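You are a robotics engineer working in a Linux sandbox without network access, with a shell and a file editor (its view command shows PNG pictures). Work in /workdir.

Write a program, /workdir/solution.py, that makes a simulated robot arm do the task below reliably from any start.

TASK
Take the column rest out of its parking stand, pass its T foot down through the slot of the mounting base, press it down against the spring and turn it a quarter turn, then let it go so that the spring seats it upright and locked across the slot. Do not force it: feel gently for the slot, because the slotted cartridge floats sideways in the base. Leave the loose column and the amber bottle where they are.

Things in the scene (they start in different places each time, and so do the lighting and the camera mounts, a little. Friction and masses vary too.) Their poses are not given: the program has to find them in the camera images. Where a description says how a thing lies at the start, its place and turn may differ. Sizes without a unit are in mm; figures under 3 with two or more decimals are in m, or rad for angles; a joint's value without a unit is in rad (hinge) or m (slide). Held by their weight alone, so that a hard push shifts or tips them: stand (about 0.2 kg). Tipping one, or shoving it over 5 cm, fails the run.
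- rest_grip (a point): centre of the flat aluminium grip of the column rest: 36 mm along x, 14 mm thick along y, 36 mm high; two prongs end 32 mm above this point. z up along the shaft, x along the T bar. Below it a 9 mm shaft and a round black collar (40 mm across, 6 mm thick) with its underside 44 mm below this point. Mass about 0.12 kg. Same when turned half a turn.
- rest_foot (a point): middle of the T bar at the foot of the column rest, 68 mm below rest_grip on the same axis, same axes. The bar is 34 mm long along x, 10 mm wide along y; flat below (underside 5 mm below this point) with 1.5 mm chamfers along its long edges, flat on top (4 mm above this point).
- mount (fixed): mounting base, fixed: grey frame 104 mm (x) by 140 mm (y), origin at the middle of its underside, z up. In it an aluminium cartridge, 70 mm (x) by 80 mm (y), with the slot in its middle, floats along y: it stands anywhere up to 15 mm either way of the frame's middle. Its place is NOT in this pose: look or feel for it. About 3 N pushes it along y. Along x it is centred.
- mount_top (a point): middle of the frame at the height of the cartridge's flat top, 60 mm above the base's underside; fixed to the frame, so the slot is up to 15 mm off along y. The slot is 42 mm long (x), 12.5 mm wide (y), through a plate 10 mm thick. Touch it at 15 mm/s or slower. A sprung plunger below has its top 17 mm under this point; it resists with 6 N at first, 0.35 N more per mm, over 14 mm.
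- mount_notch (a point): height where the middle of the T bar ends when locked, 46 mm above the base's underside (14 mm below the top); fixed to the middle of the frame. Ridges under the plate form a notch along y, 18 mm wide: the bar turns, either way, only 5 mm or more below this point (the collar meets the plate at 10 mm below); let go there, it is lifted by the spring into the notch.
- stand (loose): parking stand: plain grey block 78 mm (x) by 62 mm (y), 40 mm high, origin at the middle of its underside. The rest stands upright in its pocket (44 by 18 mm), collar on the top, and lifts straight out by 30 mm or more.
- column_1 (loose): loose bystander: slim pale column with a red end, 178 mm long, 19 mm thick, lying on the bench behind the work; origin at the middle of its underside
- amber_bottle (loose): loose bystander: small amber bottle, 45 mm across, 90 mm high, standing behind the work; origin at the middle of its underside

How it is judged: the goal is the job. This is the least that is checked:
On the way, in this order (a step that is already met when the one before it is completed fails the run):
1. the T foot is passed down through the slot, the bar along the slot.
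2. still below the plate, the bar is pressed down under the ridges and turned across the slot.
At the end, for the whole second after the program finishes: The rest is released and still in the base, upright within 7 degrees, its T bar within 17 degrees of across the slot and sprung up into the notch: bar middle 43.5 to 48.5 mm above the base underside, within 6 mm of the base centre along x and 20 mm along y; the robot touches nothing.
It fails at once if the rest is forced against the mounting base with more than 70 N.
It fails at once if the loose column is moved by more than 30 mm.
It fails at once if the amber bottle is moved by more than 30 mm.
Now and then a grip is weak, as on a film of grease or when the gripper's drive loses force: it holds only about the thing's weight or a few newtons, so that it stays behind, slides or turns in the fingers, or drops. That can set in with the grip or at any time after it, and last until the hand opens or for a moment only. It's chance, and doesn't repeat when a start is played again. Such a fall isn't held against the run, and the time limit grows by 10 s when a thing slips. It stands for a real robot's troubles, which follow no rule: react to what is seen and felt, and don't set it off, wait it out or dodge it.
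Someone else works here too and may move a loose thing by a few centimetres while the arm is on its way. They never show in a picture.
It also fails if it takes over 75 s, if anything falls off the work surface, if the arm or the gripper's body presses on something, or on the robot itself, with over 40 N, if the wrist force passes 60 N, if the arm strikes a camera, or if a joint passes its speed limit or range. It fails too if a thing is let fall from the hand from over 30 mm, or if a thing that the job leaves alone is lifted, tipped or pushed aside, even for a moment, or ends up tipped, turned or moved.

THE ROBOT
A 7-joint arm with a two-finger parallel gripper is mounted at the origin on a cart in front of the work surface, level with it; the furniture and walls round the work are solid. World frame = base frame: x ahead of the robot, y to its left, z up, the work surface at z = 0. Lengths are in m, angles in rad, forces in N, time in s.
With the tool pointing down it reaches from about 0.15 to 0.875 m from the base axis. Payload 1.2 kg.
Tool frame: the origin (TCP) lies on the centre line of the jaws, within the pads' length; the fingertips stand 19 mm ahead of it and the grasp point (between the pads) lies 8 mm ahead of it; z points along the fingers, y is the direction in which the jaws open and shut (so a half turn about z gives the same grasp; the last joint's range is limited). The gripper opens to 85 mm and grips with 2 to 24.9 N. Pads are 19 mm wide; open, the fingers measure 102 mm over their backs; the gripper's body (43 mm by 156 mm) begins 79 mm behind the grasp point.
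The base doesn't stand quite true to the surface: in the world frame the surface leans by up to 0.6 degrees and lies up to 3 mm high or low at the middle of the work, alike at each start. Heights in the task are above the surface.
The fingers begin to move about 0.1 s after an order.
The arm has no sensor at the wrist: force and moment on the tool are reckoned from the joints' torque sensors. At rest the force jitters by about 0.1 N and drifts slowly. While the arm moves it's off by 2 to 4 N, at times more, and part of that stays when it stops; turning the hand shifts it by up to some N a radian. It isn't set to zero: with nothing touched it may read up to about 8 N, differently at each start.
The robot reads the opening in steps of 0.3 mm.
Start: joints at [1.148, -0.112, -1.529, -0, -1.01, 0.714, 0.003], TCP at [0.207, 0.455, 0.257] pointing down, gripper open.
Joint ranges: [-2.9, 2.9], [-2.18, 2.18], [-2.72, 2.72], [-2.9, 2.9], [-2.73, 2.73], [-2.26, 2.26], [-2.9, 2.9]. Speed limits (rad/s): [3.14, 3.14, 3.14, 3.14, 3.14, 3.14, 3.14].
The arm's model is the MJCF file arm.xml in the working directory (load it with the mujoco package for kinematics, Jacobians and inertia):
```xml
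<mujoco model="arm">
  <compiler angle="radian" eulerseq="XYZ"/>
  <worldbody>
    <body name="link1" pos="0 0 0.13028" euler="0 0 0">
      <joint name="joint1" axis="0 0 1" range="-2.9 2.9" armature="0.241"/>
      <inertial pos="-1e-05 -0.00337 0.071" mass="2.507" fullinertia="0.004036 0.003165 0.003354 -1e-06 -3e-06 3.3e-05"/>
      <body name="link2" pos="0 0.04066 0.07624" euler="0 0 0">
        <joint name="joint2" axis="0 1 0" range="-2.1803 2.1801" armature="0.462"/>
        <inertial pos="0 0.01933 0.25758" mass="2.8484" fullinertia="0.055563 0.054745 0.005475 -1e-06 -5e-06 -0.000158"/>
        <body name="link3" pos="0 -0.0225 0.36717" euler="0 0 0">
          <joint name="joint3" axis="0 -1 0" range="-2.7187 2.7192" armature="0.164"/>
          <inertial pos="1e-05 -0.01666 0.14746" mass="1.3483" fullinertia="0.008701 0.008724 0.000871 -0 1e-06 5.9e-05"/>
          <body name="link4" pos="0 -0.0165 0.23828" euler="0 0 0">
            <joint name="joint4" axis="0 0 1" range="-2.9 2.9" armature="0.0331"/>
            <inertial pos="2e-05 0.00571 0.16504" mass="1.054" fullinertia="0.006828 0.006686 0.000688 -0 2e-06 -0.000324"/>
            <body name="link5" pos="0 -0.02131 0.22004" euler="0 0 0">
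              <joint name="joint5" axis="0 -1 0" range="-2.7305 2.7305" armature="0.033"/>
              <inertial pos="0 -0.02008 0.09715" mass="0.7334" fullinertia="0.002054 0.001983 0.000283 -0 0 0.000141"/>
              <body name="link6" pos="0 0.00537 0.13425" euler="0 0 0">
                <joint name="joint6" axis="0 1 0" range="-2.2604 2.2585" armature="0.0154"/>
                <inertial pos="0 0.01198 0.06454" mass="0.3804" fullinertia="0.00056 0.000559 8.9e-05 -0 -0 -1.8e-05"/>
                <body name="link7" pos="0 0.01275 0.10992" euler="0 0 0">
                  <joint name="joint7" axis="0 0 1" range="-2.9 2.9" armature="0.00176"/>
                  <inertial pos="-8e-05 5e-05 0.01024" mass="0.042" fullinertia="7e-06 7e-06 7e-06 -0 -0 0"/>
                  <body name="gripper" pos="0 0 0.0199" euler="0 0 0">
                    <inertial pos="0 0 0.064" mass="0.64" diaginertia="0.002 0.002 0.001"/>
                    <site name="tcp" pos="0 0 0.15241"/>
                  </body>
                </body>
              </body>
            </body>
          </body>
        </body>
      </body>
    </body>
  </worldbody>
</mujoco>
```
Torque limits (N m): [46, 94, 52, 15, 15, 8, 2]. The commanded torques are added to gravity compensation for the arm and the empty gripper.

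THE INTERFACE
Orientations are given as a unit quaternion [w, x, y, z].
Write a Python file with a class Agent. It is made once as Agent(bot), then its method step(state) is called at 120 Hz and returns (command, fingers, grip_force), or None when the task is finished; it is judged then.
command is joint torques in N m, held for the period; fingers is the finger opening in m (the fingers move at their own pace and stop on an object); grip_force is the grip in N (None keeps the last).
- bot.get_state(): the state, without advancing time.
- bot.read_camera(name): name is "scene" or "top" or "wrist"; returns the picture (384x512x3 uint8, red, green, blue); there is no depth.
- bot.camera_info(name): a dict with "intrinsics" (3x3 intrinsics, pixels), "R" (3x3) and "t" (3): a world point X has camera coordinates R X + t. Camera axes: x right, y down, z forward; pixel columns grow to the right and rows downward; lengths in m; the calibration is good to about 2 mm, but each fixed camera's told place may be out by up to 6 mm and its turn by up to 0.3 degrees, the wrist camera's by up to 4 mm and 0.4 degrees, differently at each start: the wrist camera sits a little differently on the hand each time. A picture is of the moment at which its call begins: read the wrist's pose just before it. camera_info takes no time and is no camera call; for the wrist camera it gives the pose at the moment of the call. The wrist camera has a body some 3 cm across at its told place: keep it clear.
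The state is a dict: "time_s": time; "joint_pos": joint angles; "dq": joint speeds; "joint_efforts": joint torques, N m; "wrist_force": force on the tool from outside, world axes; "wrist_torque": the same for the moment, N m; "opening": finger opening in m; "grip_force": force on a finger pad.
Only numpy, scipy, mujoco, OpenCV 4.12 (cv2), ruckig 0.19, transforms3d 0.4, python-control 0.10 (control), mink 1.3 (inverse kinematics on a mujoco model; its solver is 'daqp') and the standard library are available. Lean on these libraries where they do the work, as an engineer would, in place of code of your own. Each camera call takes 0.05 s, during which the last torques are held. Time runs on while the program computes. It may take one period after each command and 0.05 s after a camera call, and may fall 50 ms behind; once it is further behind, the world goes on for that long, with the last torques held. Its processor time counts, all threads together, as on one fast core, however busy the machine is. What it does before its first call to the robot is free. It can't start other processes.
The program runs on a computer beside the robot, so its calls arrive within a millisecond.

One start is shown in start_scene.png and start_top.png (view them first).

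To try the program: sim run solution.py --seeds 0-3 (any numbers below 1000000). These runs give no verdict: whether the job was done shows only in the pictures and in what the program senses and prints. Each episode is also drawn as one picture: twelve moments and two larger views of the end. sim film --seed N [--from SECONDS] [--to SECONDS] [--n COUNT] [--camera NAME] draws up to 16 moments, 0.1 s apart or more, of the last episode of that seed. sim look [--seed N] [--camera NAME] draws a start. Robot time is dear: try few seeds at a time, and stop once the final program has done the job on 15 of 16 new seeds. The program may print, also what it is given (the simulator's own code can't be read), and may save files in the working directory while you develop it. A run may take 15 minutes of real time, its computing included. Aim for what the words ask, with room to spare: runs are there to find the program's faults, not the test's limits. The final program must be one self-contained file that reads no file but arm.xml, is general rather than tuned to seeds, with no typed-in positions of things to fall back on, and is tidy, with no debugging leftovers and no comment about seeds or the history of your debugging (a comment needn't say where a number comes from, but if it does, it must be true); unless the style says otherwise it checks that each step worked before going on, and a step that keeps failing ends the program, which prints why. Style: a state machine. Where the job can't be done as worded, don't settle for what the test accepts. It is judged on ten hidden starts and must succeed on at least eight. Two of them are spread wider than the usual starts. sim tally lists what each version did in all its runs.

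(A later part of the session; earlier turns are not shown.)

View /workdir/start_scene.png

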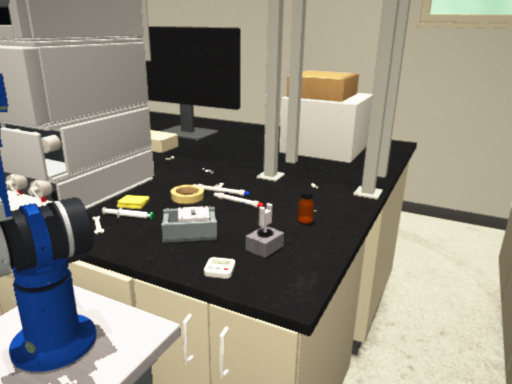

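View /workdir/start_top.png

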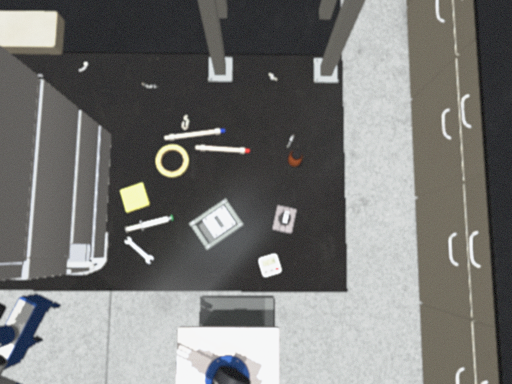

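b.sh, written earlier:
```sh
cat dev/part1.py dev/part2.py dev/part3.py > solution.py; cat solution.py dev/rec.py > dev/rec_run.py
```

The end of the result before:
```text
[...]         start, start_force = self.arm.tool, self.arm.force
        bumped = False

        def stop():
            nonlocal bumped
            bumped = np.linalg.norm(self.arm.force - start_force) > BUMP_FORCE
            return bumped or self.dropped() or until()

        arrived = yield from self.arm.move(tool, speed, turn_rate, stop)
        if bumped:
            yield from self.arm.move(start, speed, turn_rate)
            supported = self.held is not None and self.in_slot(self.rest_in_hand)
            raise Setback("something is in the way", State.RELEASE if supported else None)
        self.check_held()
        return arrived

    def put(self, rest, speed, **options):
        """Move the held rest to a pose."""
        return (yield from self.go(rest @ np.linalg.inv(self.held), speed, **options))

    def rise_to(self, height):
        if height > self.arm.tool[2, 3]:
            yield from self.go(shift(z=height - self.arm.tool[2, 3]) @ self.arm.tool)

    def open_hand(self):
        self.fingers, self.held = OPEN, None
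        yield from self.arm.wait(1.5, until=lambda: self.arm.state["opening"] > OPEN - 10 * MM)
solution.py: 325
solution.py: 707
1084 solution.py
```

```bash
cd /workdir; python dev/show.py data/r21434.pkl 43 75 | awk '$3>0.55'; python -c "
import cv2,numpy as np,pickle
np.set_printoptions(precision=2,suppress=True,linewidth=200)
L=pickle.load(open('data/r21434.pkl','rb'))['log'];v=np.array([l['dq'] for l in L]);k=abs(v).max(1).argmax()
for l in L[k-60:k+30:6]: print(l['time_s'],l['dq'],l['qr'],l['x'])
print(L[-1]['qr'],L[-1]['x'])
P=[[p for p in pickle.load(open(f'data/r{n}.pkl','rb'))['pics'] if p['t']>18][:3] for n in (21434,97090)]
cv2.imwrite('m3.png',np.vstack([np.hstack([p['img'][...,::-1] for p in Q]) for Q in P]))"
```

View /workdir/m3.png

View /workdir/m2.png

```text
50.6 REST 0.63 w[510.7, -42.1, 176.8, 167.9, -0.4, -0.6] hand[2.2, -0.5, -13.0, 89.7, -0.1, 70.1] slot[-1.0, -1.4, 117.1, -0.1, -0.4, -0.6]
51.1 REST 0.74 w[510.6, -40.5, 175.5, 167.8, -0.5, -0.4] hand[1.5, -0.1, -14.9, 89.6, -0.1, 70.2] slot[-0.5, -3.0, 115.8, -0.1, -0.5, -0.4]
52.1 REST 0.85 w[509.6, -43.7, 141.0, 167.9, -0.4, -0.6] hand[2.0, -0.1, -14.2, 89.2, -0.2, 69.7] slot[-0.2, 0.4, 81.4, -0.1, -0.4, -0.6]
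54.1 REST 0.88 w[509.8, -42.6, 129.2, 168.0, -0.3, 0.3] hand[2.2, -0.2, -13.7, 88.9, -0.3, 70.7] slot[-0.2, -0.8, 69.5, 0.1, -0.3, 0.3]
55.8 REST 0.86 w[508.9, -46.8, 138.6, 167.8, -0.3, -1.5] hand[2.4, -0.2, -13.4, 88.7, -0.3, 69.0] slot[-0.2, 3.6, 78.9, -0.2, -0.3, -1.5]
59.3 REST 0.86 w[508.8, -45.3, 116.2, 168.0, -0.1, -0.5] hand[2.4, -0.2, -13.6, 88.6, -0.3, 68.6] slot[0.2, 2.1, 56.5, 0.0, -0.1, -0.5]
65.8 REST 0.64 w[508.4, -43.8, 118.4, 164.6, -0.9, -0.4] hand[1.1, 1.1, -67.7, 107.2, -0.9, -0.4] slot[1.0, 0.7, 58.8, -3.3, -0.9, -0.4]
66.0 REST 0.72 w[507.5, -43.2, 115.4, 165.6, -0.1, 0.2] hand[1.1, 2.2, -70.7, 108.1, -0.1, 0.2] slot[2.0, 0.4, 55.8, -2.4, -0.1, 0.2]
66.1 REST 0.71 w[507.5, -43.2, 115.3, 165.7, -0.1, 0.3] hand[-2.2, 2.1, -70.8, 177.7, -0.1, 0.3] slot[2.0, 0.3, 55.7, -2.2, -0.1, 0.3]
69.3 REST 0.77 w[507.1, -42.9, 114.7, 166.1, -0.1, 0.0] hand[-0.4, -0.0, -1.1, -179.5, -0.1, 0.1] slot[2.4, 0.1, 55.1, -1.9, -0.1, 0.0]
70.4 REST 0.78 w[507.4, -42.8, 114.8, 165.5, -0.3, -0.1] hand[-0.2, 0.2, -0.9, 180.0, -0.2, -0.1] slot[2.2, -0.1, 55.2, -2.4, -0.3, -0.1]
72.4 REST 0.79 w[507.6, -42.8, 103.9, 165.5, -0.5, -0.2] hand[-0.2, 0.1, -0.7, 180.0, -0.3, -0.2] slot[1.9, -0.1, 44.2, -2.4, -0.5, -0.2]
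61.875 [ 0.4  -0.92 -0.46 -0.37  0.34 -0.47  0.98] [-0.82 -0.13 -1.95  0.85 -1.04  0.48 -1.88] [ 0.5  -0.1   0.18  0.91 -0.02 -0.86]
61.925 [ 0.47 -0.87 -0.4  -0.46  0.37 -0.42  1.08] [-0.8  -0.18 -1.98  0.83 -1.02  0.46 -1.81] [ 0.5  -0.1   0.18  0.87 -0.02 -0.82]
61.975 [ 0.55 -0.82 -0.33 -0.55  0.46 -0.41  1.16] [-0.77 -0.22 -1.99  0.8  -1.    0.44 -1.74] [ 0.5  -0.09  0.18  0.82 -0.02 -0.79]
62.025 [ 0.63 -0.75 -0.27 -0.64  0.4  -0.32  1.26] [-0.74 -0.26 -2.01  0.77 -0.98  0.42 -1.67] [ 0.5  -0.09  0.18  0.78 -0.01 -0.75]
62.075 [ 0.7  -0.67 -0.19 -0.74  0.41 -0.32  1.35] [-0.71 -0.29 -2.02  0.73 -0.96  0.4  -1.58] [ 0.5  -0.09  0.18  0.73 -0.01 -0.72]
62.125 [ 0.77 -0.57 -0.11 -0.84  0.37 -0.32  1.44] [-0.67 -0.33 -2.03  0.69 -0.94  0.38 -1.49] [ 0.5  -0.09  0.18  0.69 -0.01 -0.68]
62.175 [ 0.83 -0.47 -0.04 -0.94  0.29 -0.27  1.53] [-0.63 -0.35 -2.03  0.64 -0.92  0.37 -1.4 ] [ 0.5  -0.08  0.18  0.64 -0.01 -0.65]
62.225 [ 0.88 -0.35  0.04 -1.02  0.26 -0.23  1.61] [-0.58 -0.37 -2.03  0.59 -0.91  0.36 -1.3 ] [ 0.5  -0.08  0.18  0.59 -0.01 -0.61]
62.275 [ 0.91 -0.23  0.12 -1.09  0.18 -0.18  1.65] [-0.54 -0.38 -2.02  0.53 -0.9   0.35 -1.2 ] [ 0.5  -0.08  0.18  0.55 -0.01 -0.58]
62.325 [ 0.92 -0.11  0.2  -1.12  0.11 -0.13  1.65] [-0.49 -0.39 -2.02  0.47 -0.89  0.34 -1.09] [ 0.5  -0.08  0.18  0.5  -0.01 -0.54]
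62.375 [ 0.92 -0.    0.27 -1.13  0.05 -0.07  1.71] [-0.44 -0.39 -2.    0.41 -0.88  0.34 -0.99] [ 0.5  -0.08  0.18  0.46 -0.01 -0.51]
62.425 [ 0.88  0.1   0.33 -1.12 -0.   -0.    1.64] [-0.4  -0.39 -1.99  0.35 -0.88  0.33 -0.88] [ 0.5  -0.07  0.18  0.41 -0.01 -0.47]
62.475 [ 0.81  0.19  0.37 -1.07 -0.03  0.06  1.63] [-0.35 -0.38 -1.97  0.3  -0.89  0.34 -0.77] [ 0.5  -0.07  0.18  0.36 -0.01 -0.44]
62.525 [ 0.8   0.27  0.42 -1.01 -0.06  0.16  1.64] [-0.31 -0.37 -1.95  0.24 -0.89  0.34 -0.67] [ 0.5  -0.07  0.18  0.32 -0.01 -0.4 ]
62.575 [ 0.74  0.34  0.45 -0.92 -0.08  0.24  1.45] [-0.27 -0.35 -1.93  0.19 -0.89  0.36 -0.58] [ 0.5  -0.07  0.18  0.27 -0.01 -0.37]
[-0.08 -0.02 -1.75  0.   -0.9   0.52 -1.12] [ 0.51 -0.04  0.11  1.03 -0.   -0.  ]
```

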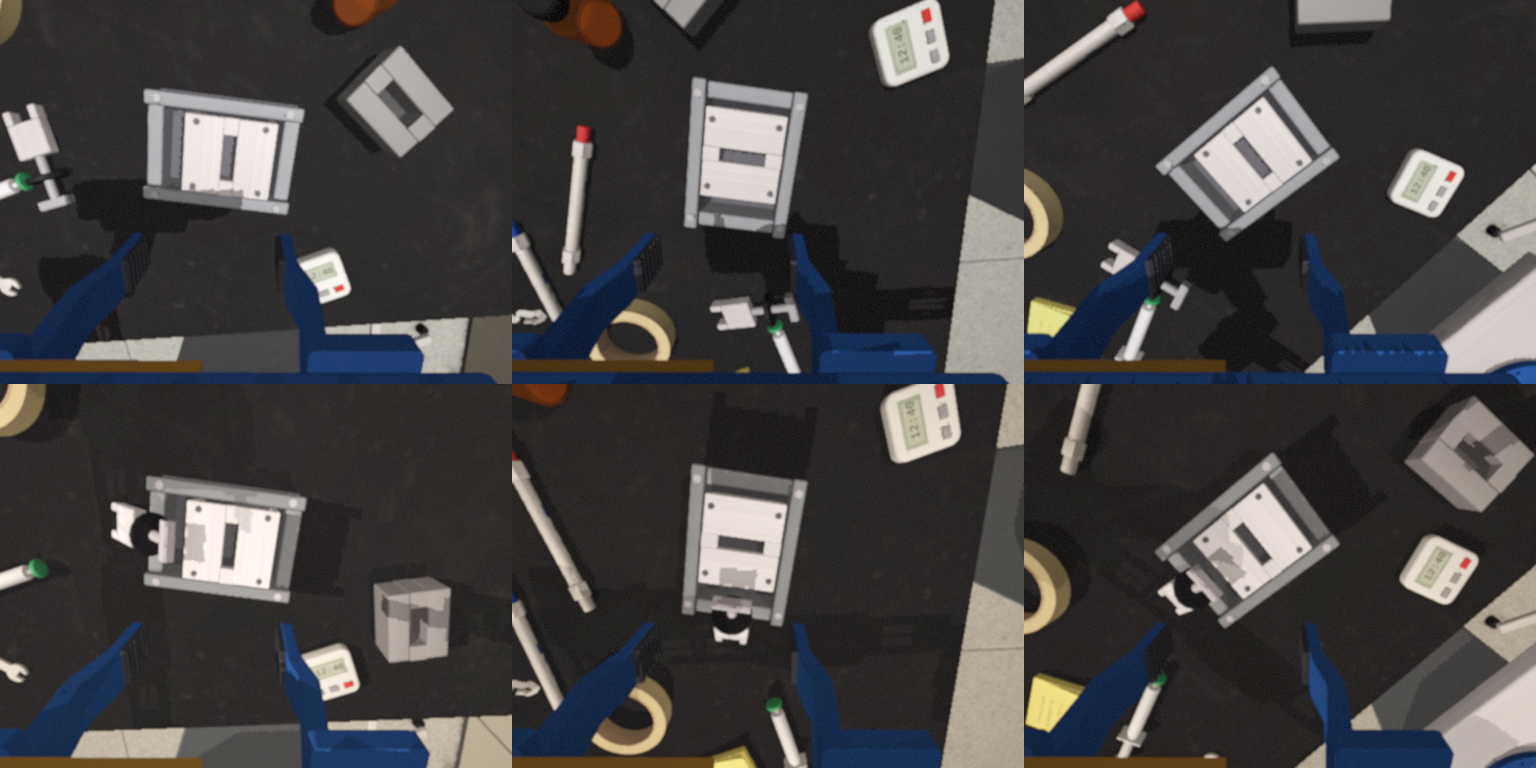

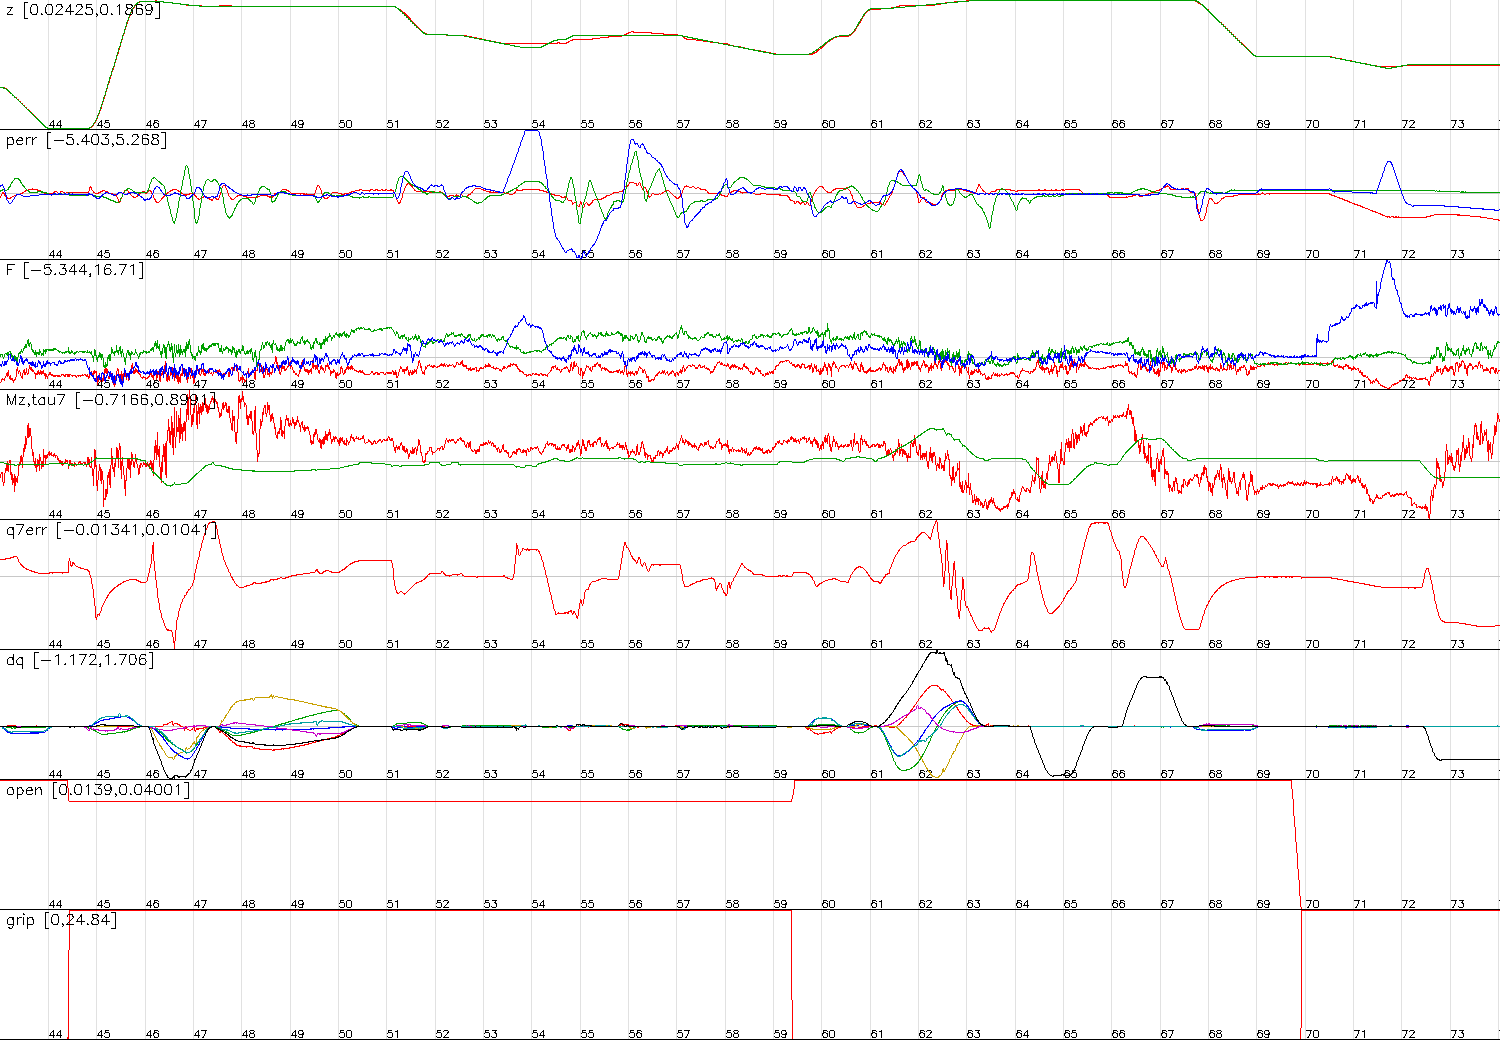

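```bash
cd /workdir; PYTHONPATH=dev python - <<'E'
from ed import *
s=open('dev/part2.py').read()
s=rep(s,'4, 0.9])','4, 0.55])');s=rep(s,'JOINT_SPEED = 2.3','JOINT_SPEED = 2.2')
open('dev/part2.py','w').write(s)
s=open('dev/part1.py').read()
s=rep(s,'''            slope = np.c_[edges.normals, -(edges.normals * points[:, :2] / depth).sum(1)] * view.intrinsics[0, 0] / depth
''','''            slope = np.c_[edges.normals, -(edges.normals * points[:, :2] / depth).sum(1)]
            slope *= view.intrinsics[0, 0] / depth  # pixels along the normal per metre that the point moves
''')
s=rep(s,'def turns(frame, limit, step):','def turns(frame, limit, step):')
open('dev/part1.py','w').write(s)
s=open('dev/part3.py').read()
s=rep(s,'''        stands = yield from spot(view, PARKED_REST, turns(pose(view.point_at(middle, PARKED)), 90 * DEG, 7.5 * DEG), 0.45)
''','''        stands = yield from spot(
            view, PARKED_REST, turns(pose(view.point_at(middle, PARKED)), 90 * DEG, 7.5 * DEG), 0.45)
''')
s=between(s,'        parked = best_of((yield','        rest = yield from fit([view], REST, parked','''        parked = yield from locate([view], PARKED_REST, turns(self.stand, 90 * DEG, 6 * DEG), 80 * MM, LEVEL)
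        parked = yield from locate([view], PARKED_REST, turns(parked.pose, 15 * DEG, 3 * DEG), 25 * MM, LEVEL)
''')
s=rep(s,'''        parked = yield from locate([view], PARKED_REST, turns(self.stand, 90 * DEG, 6 * DEG), 80 * MM, LEVEL)
        parked = yield from locate([view], PARKED_REST, turns(parked.pose,''','''        rough, = yield from search(view, PARKED_REST, turns(self.stand, 90 * DEG, 6 * DEG), 80 * MM)
        parked = yield from locate([view], PARKED_REST, turns(rough.pose,''')
s=rep(s,'''        moved = yield from self.measure_hold(view)
''','''        moved = yield from self.measure_hold(view)
        if self.in_slot(self.rest_in_hand):
            raise Setback("the rest slid down into the slot", State.REGRIP)
''')
s=rep(s,'10 * DEG), 0.16))','10 * DEG), 0.22))')
s=rep(s,'''    def find_rest(self):
''','''    def find_rest(self):
        """Measure the parked rest from above; its stand may have been moved since the survey."""
''')
open('dev/part3.py','w').write(s)
E
sh b.sh
cat > dev/z.py <<'E'
# stand search from displaced guesses, and score margins, on recorded pictures
import sys,pickle,glob;sys.path.insert(0,'.');from solution import *;from tools import *
rng=np.random.default_rng(0)
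for fn in glob.glob('data/r*.pkl'):
    D=pickle.load(open(fn,'rb'));f=[f for f in D['fits'] if f['model']=='PARKED_REST'][0];v=View.__new__(View);v.__dict__=f['views'][0];o=[]
    for k in range(8):
        a=rng.uniform(0,7);g=upright(f['pose'])@shift(.055*np.cos(a),.055*np.sin(a))@spin(rng.uniform(-.5,.5));g[2,3]=PARKED
        r,=run(search(v,PARKED_REST,turns(g,90*DEG,6*DEG),.08));p=run(locate([v],PARKED_REST,turns(r.pose,15*DEG,3*DEG),.025,LEVEL));o.append(distance(p.pose,f['pose'])/MM)
    print(fn,'cart %.2f'%D['fits'][0]['score'],f['txt'].split('w[')[0],f['txt'].split('hand')[1].split('slot')[0],'worst mm %.1f'%max(o))
E
python dev/z.py
cat > dev/weak.py <<'E'
_R=Agent
class Agent(_R):
    w=0
    def hook(s,st,r):
        if s.w==0 and s.held is not None and s.visits[State.TURN] and abs(wrap(heading(s.rest_in_hand)-heading(s.slot),np.pi))>ANG*DEG: s.w=1;print('weak',st['time_s'])
        if s.w==1 and s.held is None: s.w=2
        return (r[0],r[1],2.) if s.w==1 else r
E
for p in "-1 24" "35 25"; do set -- $p; (cat dev/rec_run.py dev/weak.py; echo ANG=$1) > dev/weak_run.py; sim run dev/weak_run.py --seeds $2; done
```

```text
data/r49867.pkl cart 0.98 PARKED_REST 0.76  [3.2, -5.6, -78.0, -3.6, 0.3, -0.5]  worst mm 12.8
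data/r31772.pkl cart 0.87 PARKED_REST 0.92  [7.3, -1.0, -77.5, 6.3, 0.1, -0.1]  worst mm 0.0
data/r71551.pkl cart 0.92 PARKED_REST 0.61  [3.5, -1.6, -73.8, 1.3, -0.6, 0.4]  worst mm 2.0
data/r53648.pkl cart 0.98 PARKED_REST 0.89  [-4.4, 0.5, -77.9, -0.1, -0.2, -0.4]  worst mm 0.0
data/r34394.pkl cart 0.85 PARKED_REST 0.75  [1.8, 3.1, -73.9, 8.6, -0.6, -0.2]  worst mm 0.1
data/r66730.pkl cart 0.95 PARKED_REST 0.88  [-0.7, -10.9, -89.9, -3.2, 0.1, -0.3]  worst mm 10.5
data/r90331.pkl cart 0.92 PARKED_REST 0.70  [-2.6, -3.6, -75.6, 4.3, 0.2, 0.5]  worst mm 0.5
data/r70473.pkl cart 0.96 PARKED_REST 0.89  [0.4, 3.7, -76.3, 0.7, -0.4, 0.5]  worst mm 0.3
data/r51008.pkl cart 0.94 PARKED_REST 0.85  [1.5, -4.9, -76.9, 8.0, -0.2, -0.8]  worst mm 0.0
data/r97090.pkl cart 0.84 PARKED_REST 0.86  [1.2, 3.1, -75.2, 2.8, -0.4, 0.1]  worst mm 0.1
data/r41661.pkl cart 0.93 PARKED_REST 0.78  [1.8, -2.5, -77.5, 5.1, 0.5, -0.9]  worst mm 0.0
data/r81683.pkl cart 0.98 PARKED_REST 0.81  [1.7, -2.9, -76.4, -1.1, 0.6, -1.0]  worst mm 0.0
data/r21434.pkl cart 0.96 PARKED_REST 0.87  [-6.2, -2.7, -75.9, 5.1, 0.4, 0.5]  worst mm 138.6
data/r7352.pkl cart 0.96 PARKED_REST 0.74  [3.6, -0.9, -78.0, 3.5, 0.5, -0.2]  worst mm 0.0
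data/r78913.pkl cart 0.86 PARKED_REST 0.89  [0.5, 5.6, -75.2, 2.2, -0.3, -0.8]  worst mm 0.0
data/r69759.pkl cart 0.90 PARKED_REST 0.89  [-1.6, 2.7, -76.2, -2.5, -0.1, 0.1]  worst mm 0.1
data/r16915.pkl cart 0.83 PARKED_REST 0.82  [-4.6, -2.1, -76.6, 3.5, 0.5, 0.1]  worst mm 0.3
data/r96251.pkl cart 0.99 PARKED_REST 0.62  [-0.4, 1.2, -74.5, -1.1, -0.7, 0.8]  worst mm 0.9
data/r23493.pkl cart 0.97 PARKED_REST 0.82  [-0.7, 6.7, -77.0, -2.4, 0.2, 0.6]  worst mm 0.5
seed 24: ran (41.86 s, 0.18 s of it while the program computed)
  peaks (forces smoothed over 0.04 s; joint_speed as a share of its limit): {'wrist_N': 15.04, 'joint_speed': 0.46}
  printed:
    weak 23.0667
     23.9 s  TURN: the bar does not turn freely
     27.9 s  INSPECT: the rest is in the slot but not locked
     40.4 s  locked: 0.6 deg from across the slot, leaning 0.2 deg, bar 0.3 mm off centre and 14.0 mm below the top
    data/r25592.pkl
seed 24 drawn, picture: /workdir/pics/film_30_24.png
1 run
seed 25: ran (32.11 s, 0.16 s of it while the program computed)
  peaks (forces smoothed over 0.04 s; joint_speed as a share of its limit): {'wrist_N': 13.61, 'joint_speed': 0.45}
  printed:
    weak 24.175
     30.6 s  locked: -0.1 deg from across the slot, leaning 0.5 deg, bar -3.8 mm off centre and 13.8 mm below the top
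    data/r88745.pkl
seed 25 drawn, picture: /workdir/pics/film_31_25.png
1 run
```

```bash
cd /workdir; PYTHONPATH=dev python - <<'E'
from ed import *
s=open('dev/part3.py').read()
s=between(s,'        rough, = yield from search(view, PARKED_REST','        rest = yield from fit([view], REST, parked','''        parked = best_of([])
        for rough in (yield from search(view, PARKED_REST, turns(self.stand, 90 * DEG, 6 * DEG), 80 * MM, count=4)):
            guesses = turns(rough.pose, 90 * DEG, 5 * DEG)
            parked = best_of([(yield from locate([view], PARKED_REST, guesses, 25 * MM, LEVEL)), parked])
''')
s=rep(s,'match.score < 0.75','match.score < 0.68')
open('dev/part3.py','w').write(s)
s=open('dev/z.py').read()
s=between(s,'        r,=run(','o.append','        p=best_of([run(locate([v],PARKED_REST,turns(r.pose,90*DEG,5*DEG),.025,LEVEL)) for r in run(search(v,PARKED_REST,turns(g,90*DEG,6*DEG),.08,4))]);')
open('dev/z.py','w').write(s)
E
sh b.sh; python dev/z.py | awk '{printf "%s ",$NF}'; echo; awk 'length>120{print FNR}' solution.py; python - <<'E'
import re,ast
s=open('/workdir/solution.py').read()
names={n.name for n in ast.walk(ast.parse(s)) if isinstance(n,(ast.FunctionDef,ast.ClassDef))}|set(re.findall(r'\b[A-Z_]{3,}\b',s))
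print('used once:',[n for n in names if len(re.findall(r'\b'+n+r'\b',s))<2])
E
```

```text
0.8 0.0 2.3 0.2 0.1 0.3 0.5 0.3 0.1 0.1 0.0 0.1 0.0 0.1 0.1 0.2 0.4 1.0 0.1 0.4 0.5 
used once: ['carry', 'find_rest', 'lift', 'measure_slot', 'regrip', 'inspect', 'align', 'CC_STAT_AREA', 'insert', 'INTER_LINEAR', 'PID']
```

```bash
cd /workdir; sim run solution.py --seeds 2000-2007
```

```text
seed 2000: ran (32.12 s)
  peaks (forces smoothed over 0.04 s; joint_speed as a share of its limit): {'wrist_N': 14.73, 'joint_speed': 0.48}
  printed:
     30.8 s  locked: -0.1 deg from across the slot, leaning 0.9 deg, bar 1.1 mm off centre and 13.7 mm below the top
seed 2001: ran (33.12 s)
  peaks (forces smoothed over 0.04 s; joint_speed as a share of its limit): {'wrist_N': 13.17, 'joint_speed': 0.48}
  printed:
     31.8 s  locked: -0.3 deg from across the slot, leaning 0.3 deg, bar -1.8 mm off centre and 13.9 mm below the top
seed 2002: ran (31.55 s)
  peaks (forces smoothed over 0.04 s; joint_speed as a share of its limit): {'wrist_N': 12.05, 'joint_speed': 0.61}
  printed:
     17.4 s  the rest moved in the fingers on the way; allowing for it
     30.2 s  locked: -1.1 deg from across the slot, leaning 0.4 deg, bar -4.4 mm off centre and 13.7 mm below the top
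seed 2003: ran (32.55 s)
  peaks (forces smoothed over 0.04 s; joint_speed as a share of its limit): {'wrist_N': 13.21, 'joint_speed': 0.48}
  printed:
     31.2 s  locked: -0.4 deg from across the slot, leaning 0.3 deg, bar -1.2 mm off centre and 13.7 mm below the top
seed 2004: ran (32.2 s)
  peaks (forces smoothed over 0.04 s; joint_speed as a share of its limit): {'wrist_N': 14.33, 'joint_speed': 0.45}
  printed:
     30.9 s  locked: -0.3 deg from across the slot, leaning 0.4 deg, bar -1.2 mm off centre and 14.3 mm below the top
seed 2005: ran (31.1 s)
  peaks (forces smoothed over 0.04 s; joint_speed as a share of its limit): {'wrist_N': 12.44, 'joint_speed': 0.47}
  printed:
     29.8 s  locked: -0.1 deg from across the slot, leaning 0.5 deg, bar -0.7 mm off centre and 13.3 mm below the top
seed 2006: ran (34.4 s)
  peaks (forces smoothed over 0.04 s; joint_speed as a share of its limit): {'wrist_N': 12.49, 'joint_speed': 0.45}
  printed:
     14.7 s  GRASP: the fingers grip too weakly
     33.1 s  locked: -0.1 deg from across the slot, leaning 0.3 deg, bar -1.0 mm off centre and 13.9 mm below the top
seed 2007: ran (32.41 s)
  peaks (forces smoothed over 0.04 s; joint_speed as a share of its limit): {'wrist_N': 13.57, 'joint_speed': 0.46}
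  printed:
     31.1 s  locked: -0.3 deg from across the slot, leaning 0.3 deg, bar -1.6 mm off centre and 13.5 mm below the top
seed 2000 drawn, picture: /workdir/pics/film_39_2000.png
seed 2001 drawn, picture: /workdir/pics/film_39_2001.png
seed 2002 drawn, picture: /workdir/pics/film_39_2002.png
seed 2003 drawn, picture: /workdir/pics/film_39_2003.png
seed 2004 drawn, picture: /workdir/pics/film_39_2004.png
seed 2005 drawn, picture: /workdir/pics/film_39_2005.png
seed 2006 drawn, picture: /workdir/pics/film_39_2006.png
seed 2007 drawn, picture: /workdir/pics/film_39_2007.png
8 run
```

```bash
cd /workdir; sim run solution.py --seeds 2008-2015; sim tally solution.py; python -c "
import cv2,numpy as np,glob
I=[]
for s in range(2000,2016):
    a=cv2.imread(glob.glob(f'pics/film_*_{s}.png')[0]);i=np.hstack([a[775:1025,150:400],a[805:1055,770:1020]]).copy();cv2.putText(i,str(s),(5,18),0,.6,(0,255,255),2);I.append(i)
cv2.imwrite('m.png',np.vstack([np.hstack(I[k:k+4]) for k in range(0,16,4)]))"
```

View /workdir/m.png

```text
seed 2008: ran (31.23 s)
  peaks (forces smoothed over 0.04 s; joint_speed as a share of its limit): {'wrist_N': 15.72, 'joint_speed': 0.51}
  printed:
     29.9 s  locked: 0.4 deg from across the slot, leaning 0.8 deg, bar -2.8 mm off centre and 13.5 mm below the top
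seed 2009: ran (32.35 s)
  peaks (forces smoothed over 0.04 s; joint_speed as a share of its limit): {'wrist_N': 13.39, 'joint_speed': 0.45}
  printed:
     31.1 s  locked: -0.6 deg from across the slot, leaning 0.5 deg, bar -2.7 mm off centre and 14.1 mm below the top
seed 2010: ran (31.78 s)
  peaks (forces smoothed over 0.04 s; joint_speed as a share of its limit): {'wrist_N': 14.5, 'joint_speed': 0.47}
  printed:
     30.5 s  locked: -0.8 deg from across the slot, leaning 0.4 deg, bar -2.3 mm off centre and 13.9 mm below the top
seed 2011: ran (32.02 s)
  peaks (forces smoothed over 0.04 s; joint_speed as a share of its limit): {'wrist_N': 13.53, 'joint_speed': 0.45}
  printed:
     30.7 s  locked: -2.0 deg from across the slot, leaning 0.4 deg, bar -2.5 mm off centre and 13.9 mm below the top
seed 2012: ran (32.44 s)
  peaks (forces smoothed over 0.04 s; joint_speed as a share of its limit): {'wrist_N': 15.61, 'joint_speed': 0.45}
  printed:
     31.1 s  locked: 0.2 deg from across the slot, leaning 0.4 deg, bar -1.3 mm off centre and 14.0 mm below the top
seed 2013: ran (32.47 s)
  peaks (forces smoothed over 0.04 s; joint_speed as a share of its limit): {'wrist_N': 13.46, 'joint_speed': 0.46}
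  printed:
     31.2 s  locked: -0.2 deg from across the slot, leaning 0.3 deg, bar -0.7 mm off centre and 14.2 mm below the top
seed 2014: ran (31.74 s)
  peaks (forces smoothed over 0.04 s; joint_speed as a share of its limit): {'wrist_N': 14.62, 'joint_speed': 0.46}
  printed:
     30.4 s  locked: -0.1 deg from across the slot, leaning 0.6 deg, bar 0.5 mm off centre and 13.7 mm below the top
seed 2015: ran (32.07 s)
  peaks (forces smoothed over 0.04 s; joint_speed as a share of its limit): {'wrist_N': 12.82, 'joint_speed': 0.46}
  printed:
     30.8 s  locked: 0.1 deg from across the slot, leaning 0.3 deg, bar -1.4 mm off centre and 14.1 mm below the top
seed 2008 drawn, picture: /workdir/pics/film_47_2008.png
seed 2009 drawn, picture: /workdir/pics/film_47_2009.png
seed 2010 drawn, picture: /workdir/pics/film_47_2010.png
seed 2011 drawn, picture: /workdir/pics/film_47_2011.png
seed 2012 drawn, picture: /workdir/pics/film_47_2012.png
seed 2013 drawn, picture: /workdir/pics/film_47_2013.png
seed 2014 drawn, picture: /workdir/pics/film_47_2014.png
seed 2015 drawn, picture: /workdir/pics/film_47_2015.png
8 run
versions 1-8: 20 runs
version 9, dev/drop_run.py: 1 runs, on seeds 8; peak wrist force 18 N, highest fall 82 mm, largest shift of a thing to be left alone 0 mm
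version 10, dev/drop_run.py: 1 runs, on seeds 20; peak wrist force 13 N, highest fall 71 mm, largest shift of a thing to be left alone 0 mm
version 11, dev/drop_run.py: 1 runs, on seeds 21; peak wrist force 11 N, highest fall 25 mm, largest shift of a thing to be left alone 0 mm
version 12, dev/drop_run.py: 1 runs, on seeds 22; peak wrist force 2 N, highest fall 37 mm, largest shift of a thing to be left alone 1 mm
version 13, dev/drop_run.py: 1 runs, on seeds 20; peak wrist force 14 N, highest fall 61 mm, largest shift of a thing to be left alone 1 mm
version 14, dev/drop_run.py: 1 runs, on seeds 21; peak wrist force 2 N, highest fall 23 mm, largest shift of a thing to be left alone 0 mm
version 15, dev/drop_run.py: 1 runs, on seeds 22; peak wrist force 2 N, highest fall 45 mm, largest shift of a thing to be left alone 0 mm
version 16, dev/drop_run.py: 1 runs, on seeds 21; peak wrist force 17 N, highest fall 56 mm, largest shift of a thing to be left alone 0 mm
version 17, dev/drop_run.py: 1 runs, on seeds 23; peak wrist force 2 N, highest fall 24 mm, largest shift of a thing to be left alone 0 mm
version 18, dev/weak_run.py: 1 runs, on seeds 24; peak wrist force 15 N, highest fall 0 mm, largest shift of a thing to be left alone 0 mm
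version 19, dev/weak_run.py: 1 runs, on seeds 25; peak wrist force 14 N, highest fall 0 mm, largest shift of a thing to be left alone 0 mm
version 20, solution.py as it stands: 16 runs, on seeds 2000-2015; peak wrist force 16 N, highest fall 0 mm, largest shift of a thing to be left alone 1 mm
```

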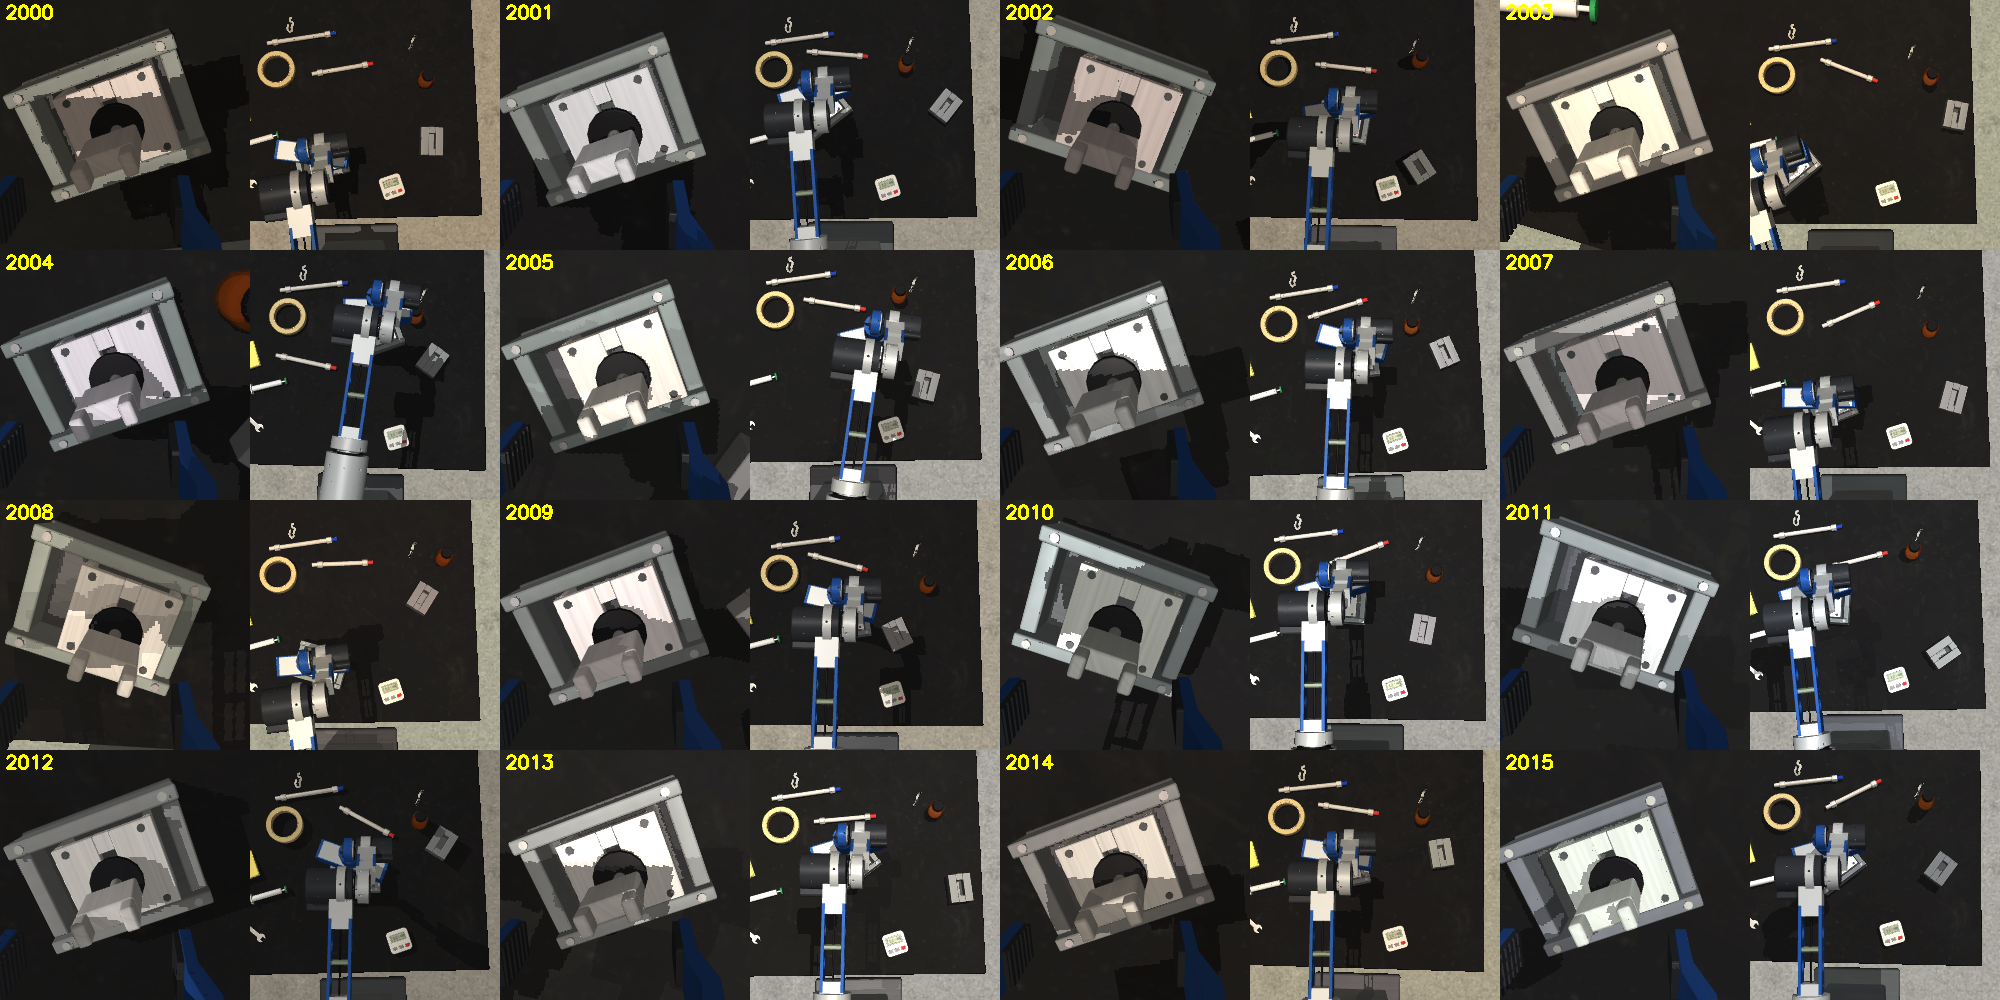

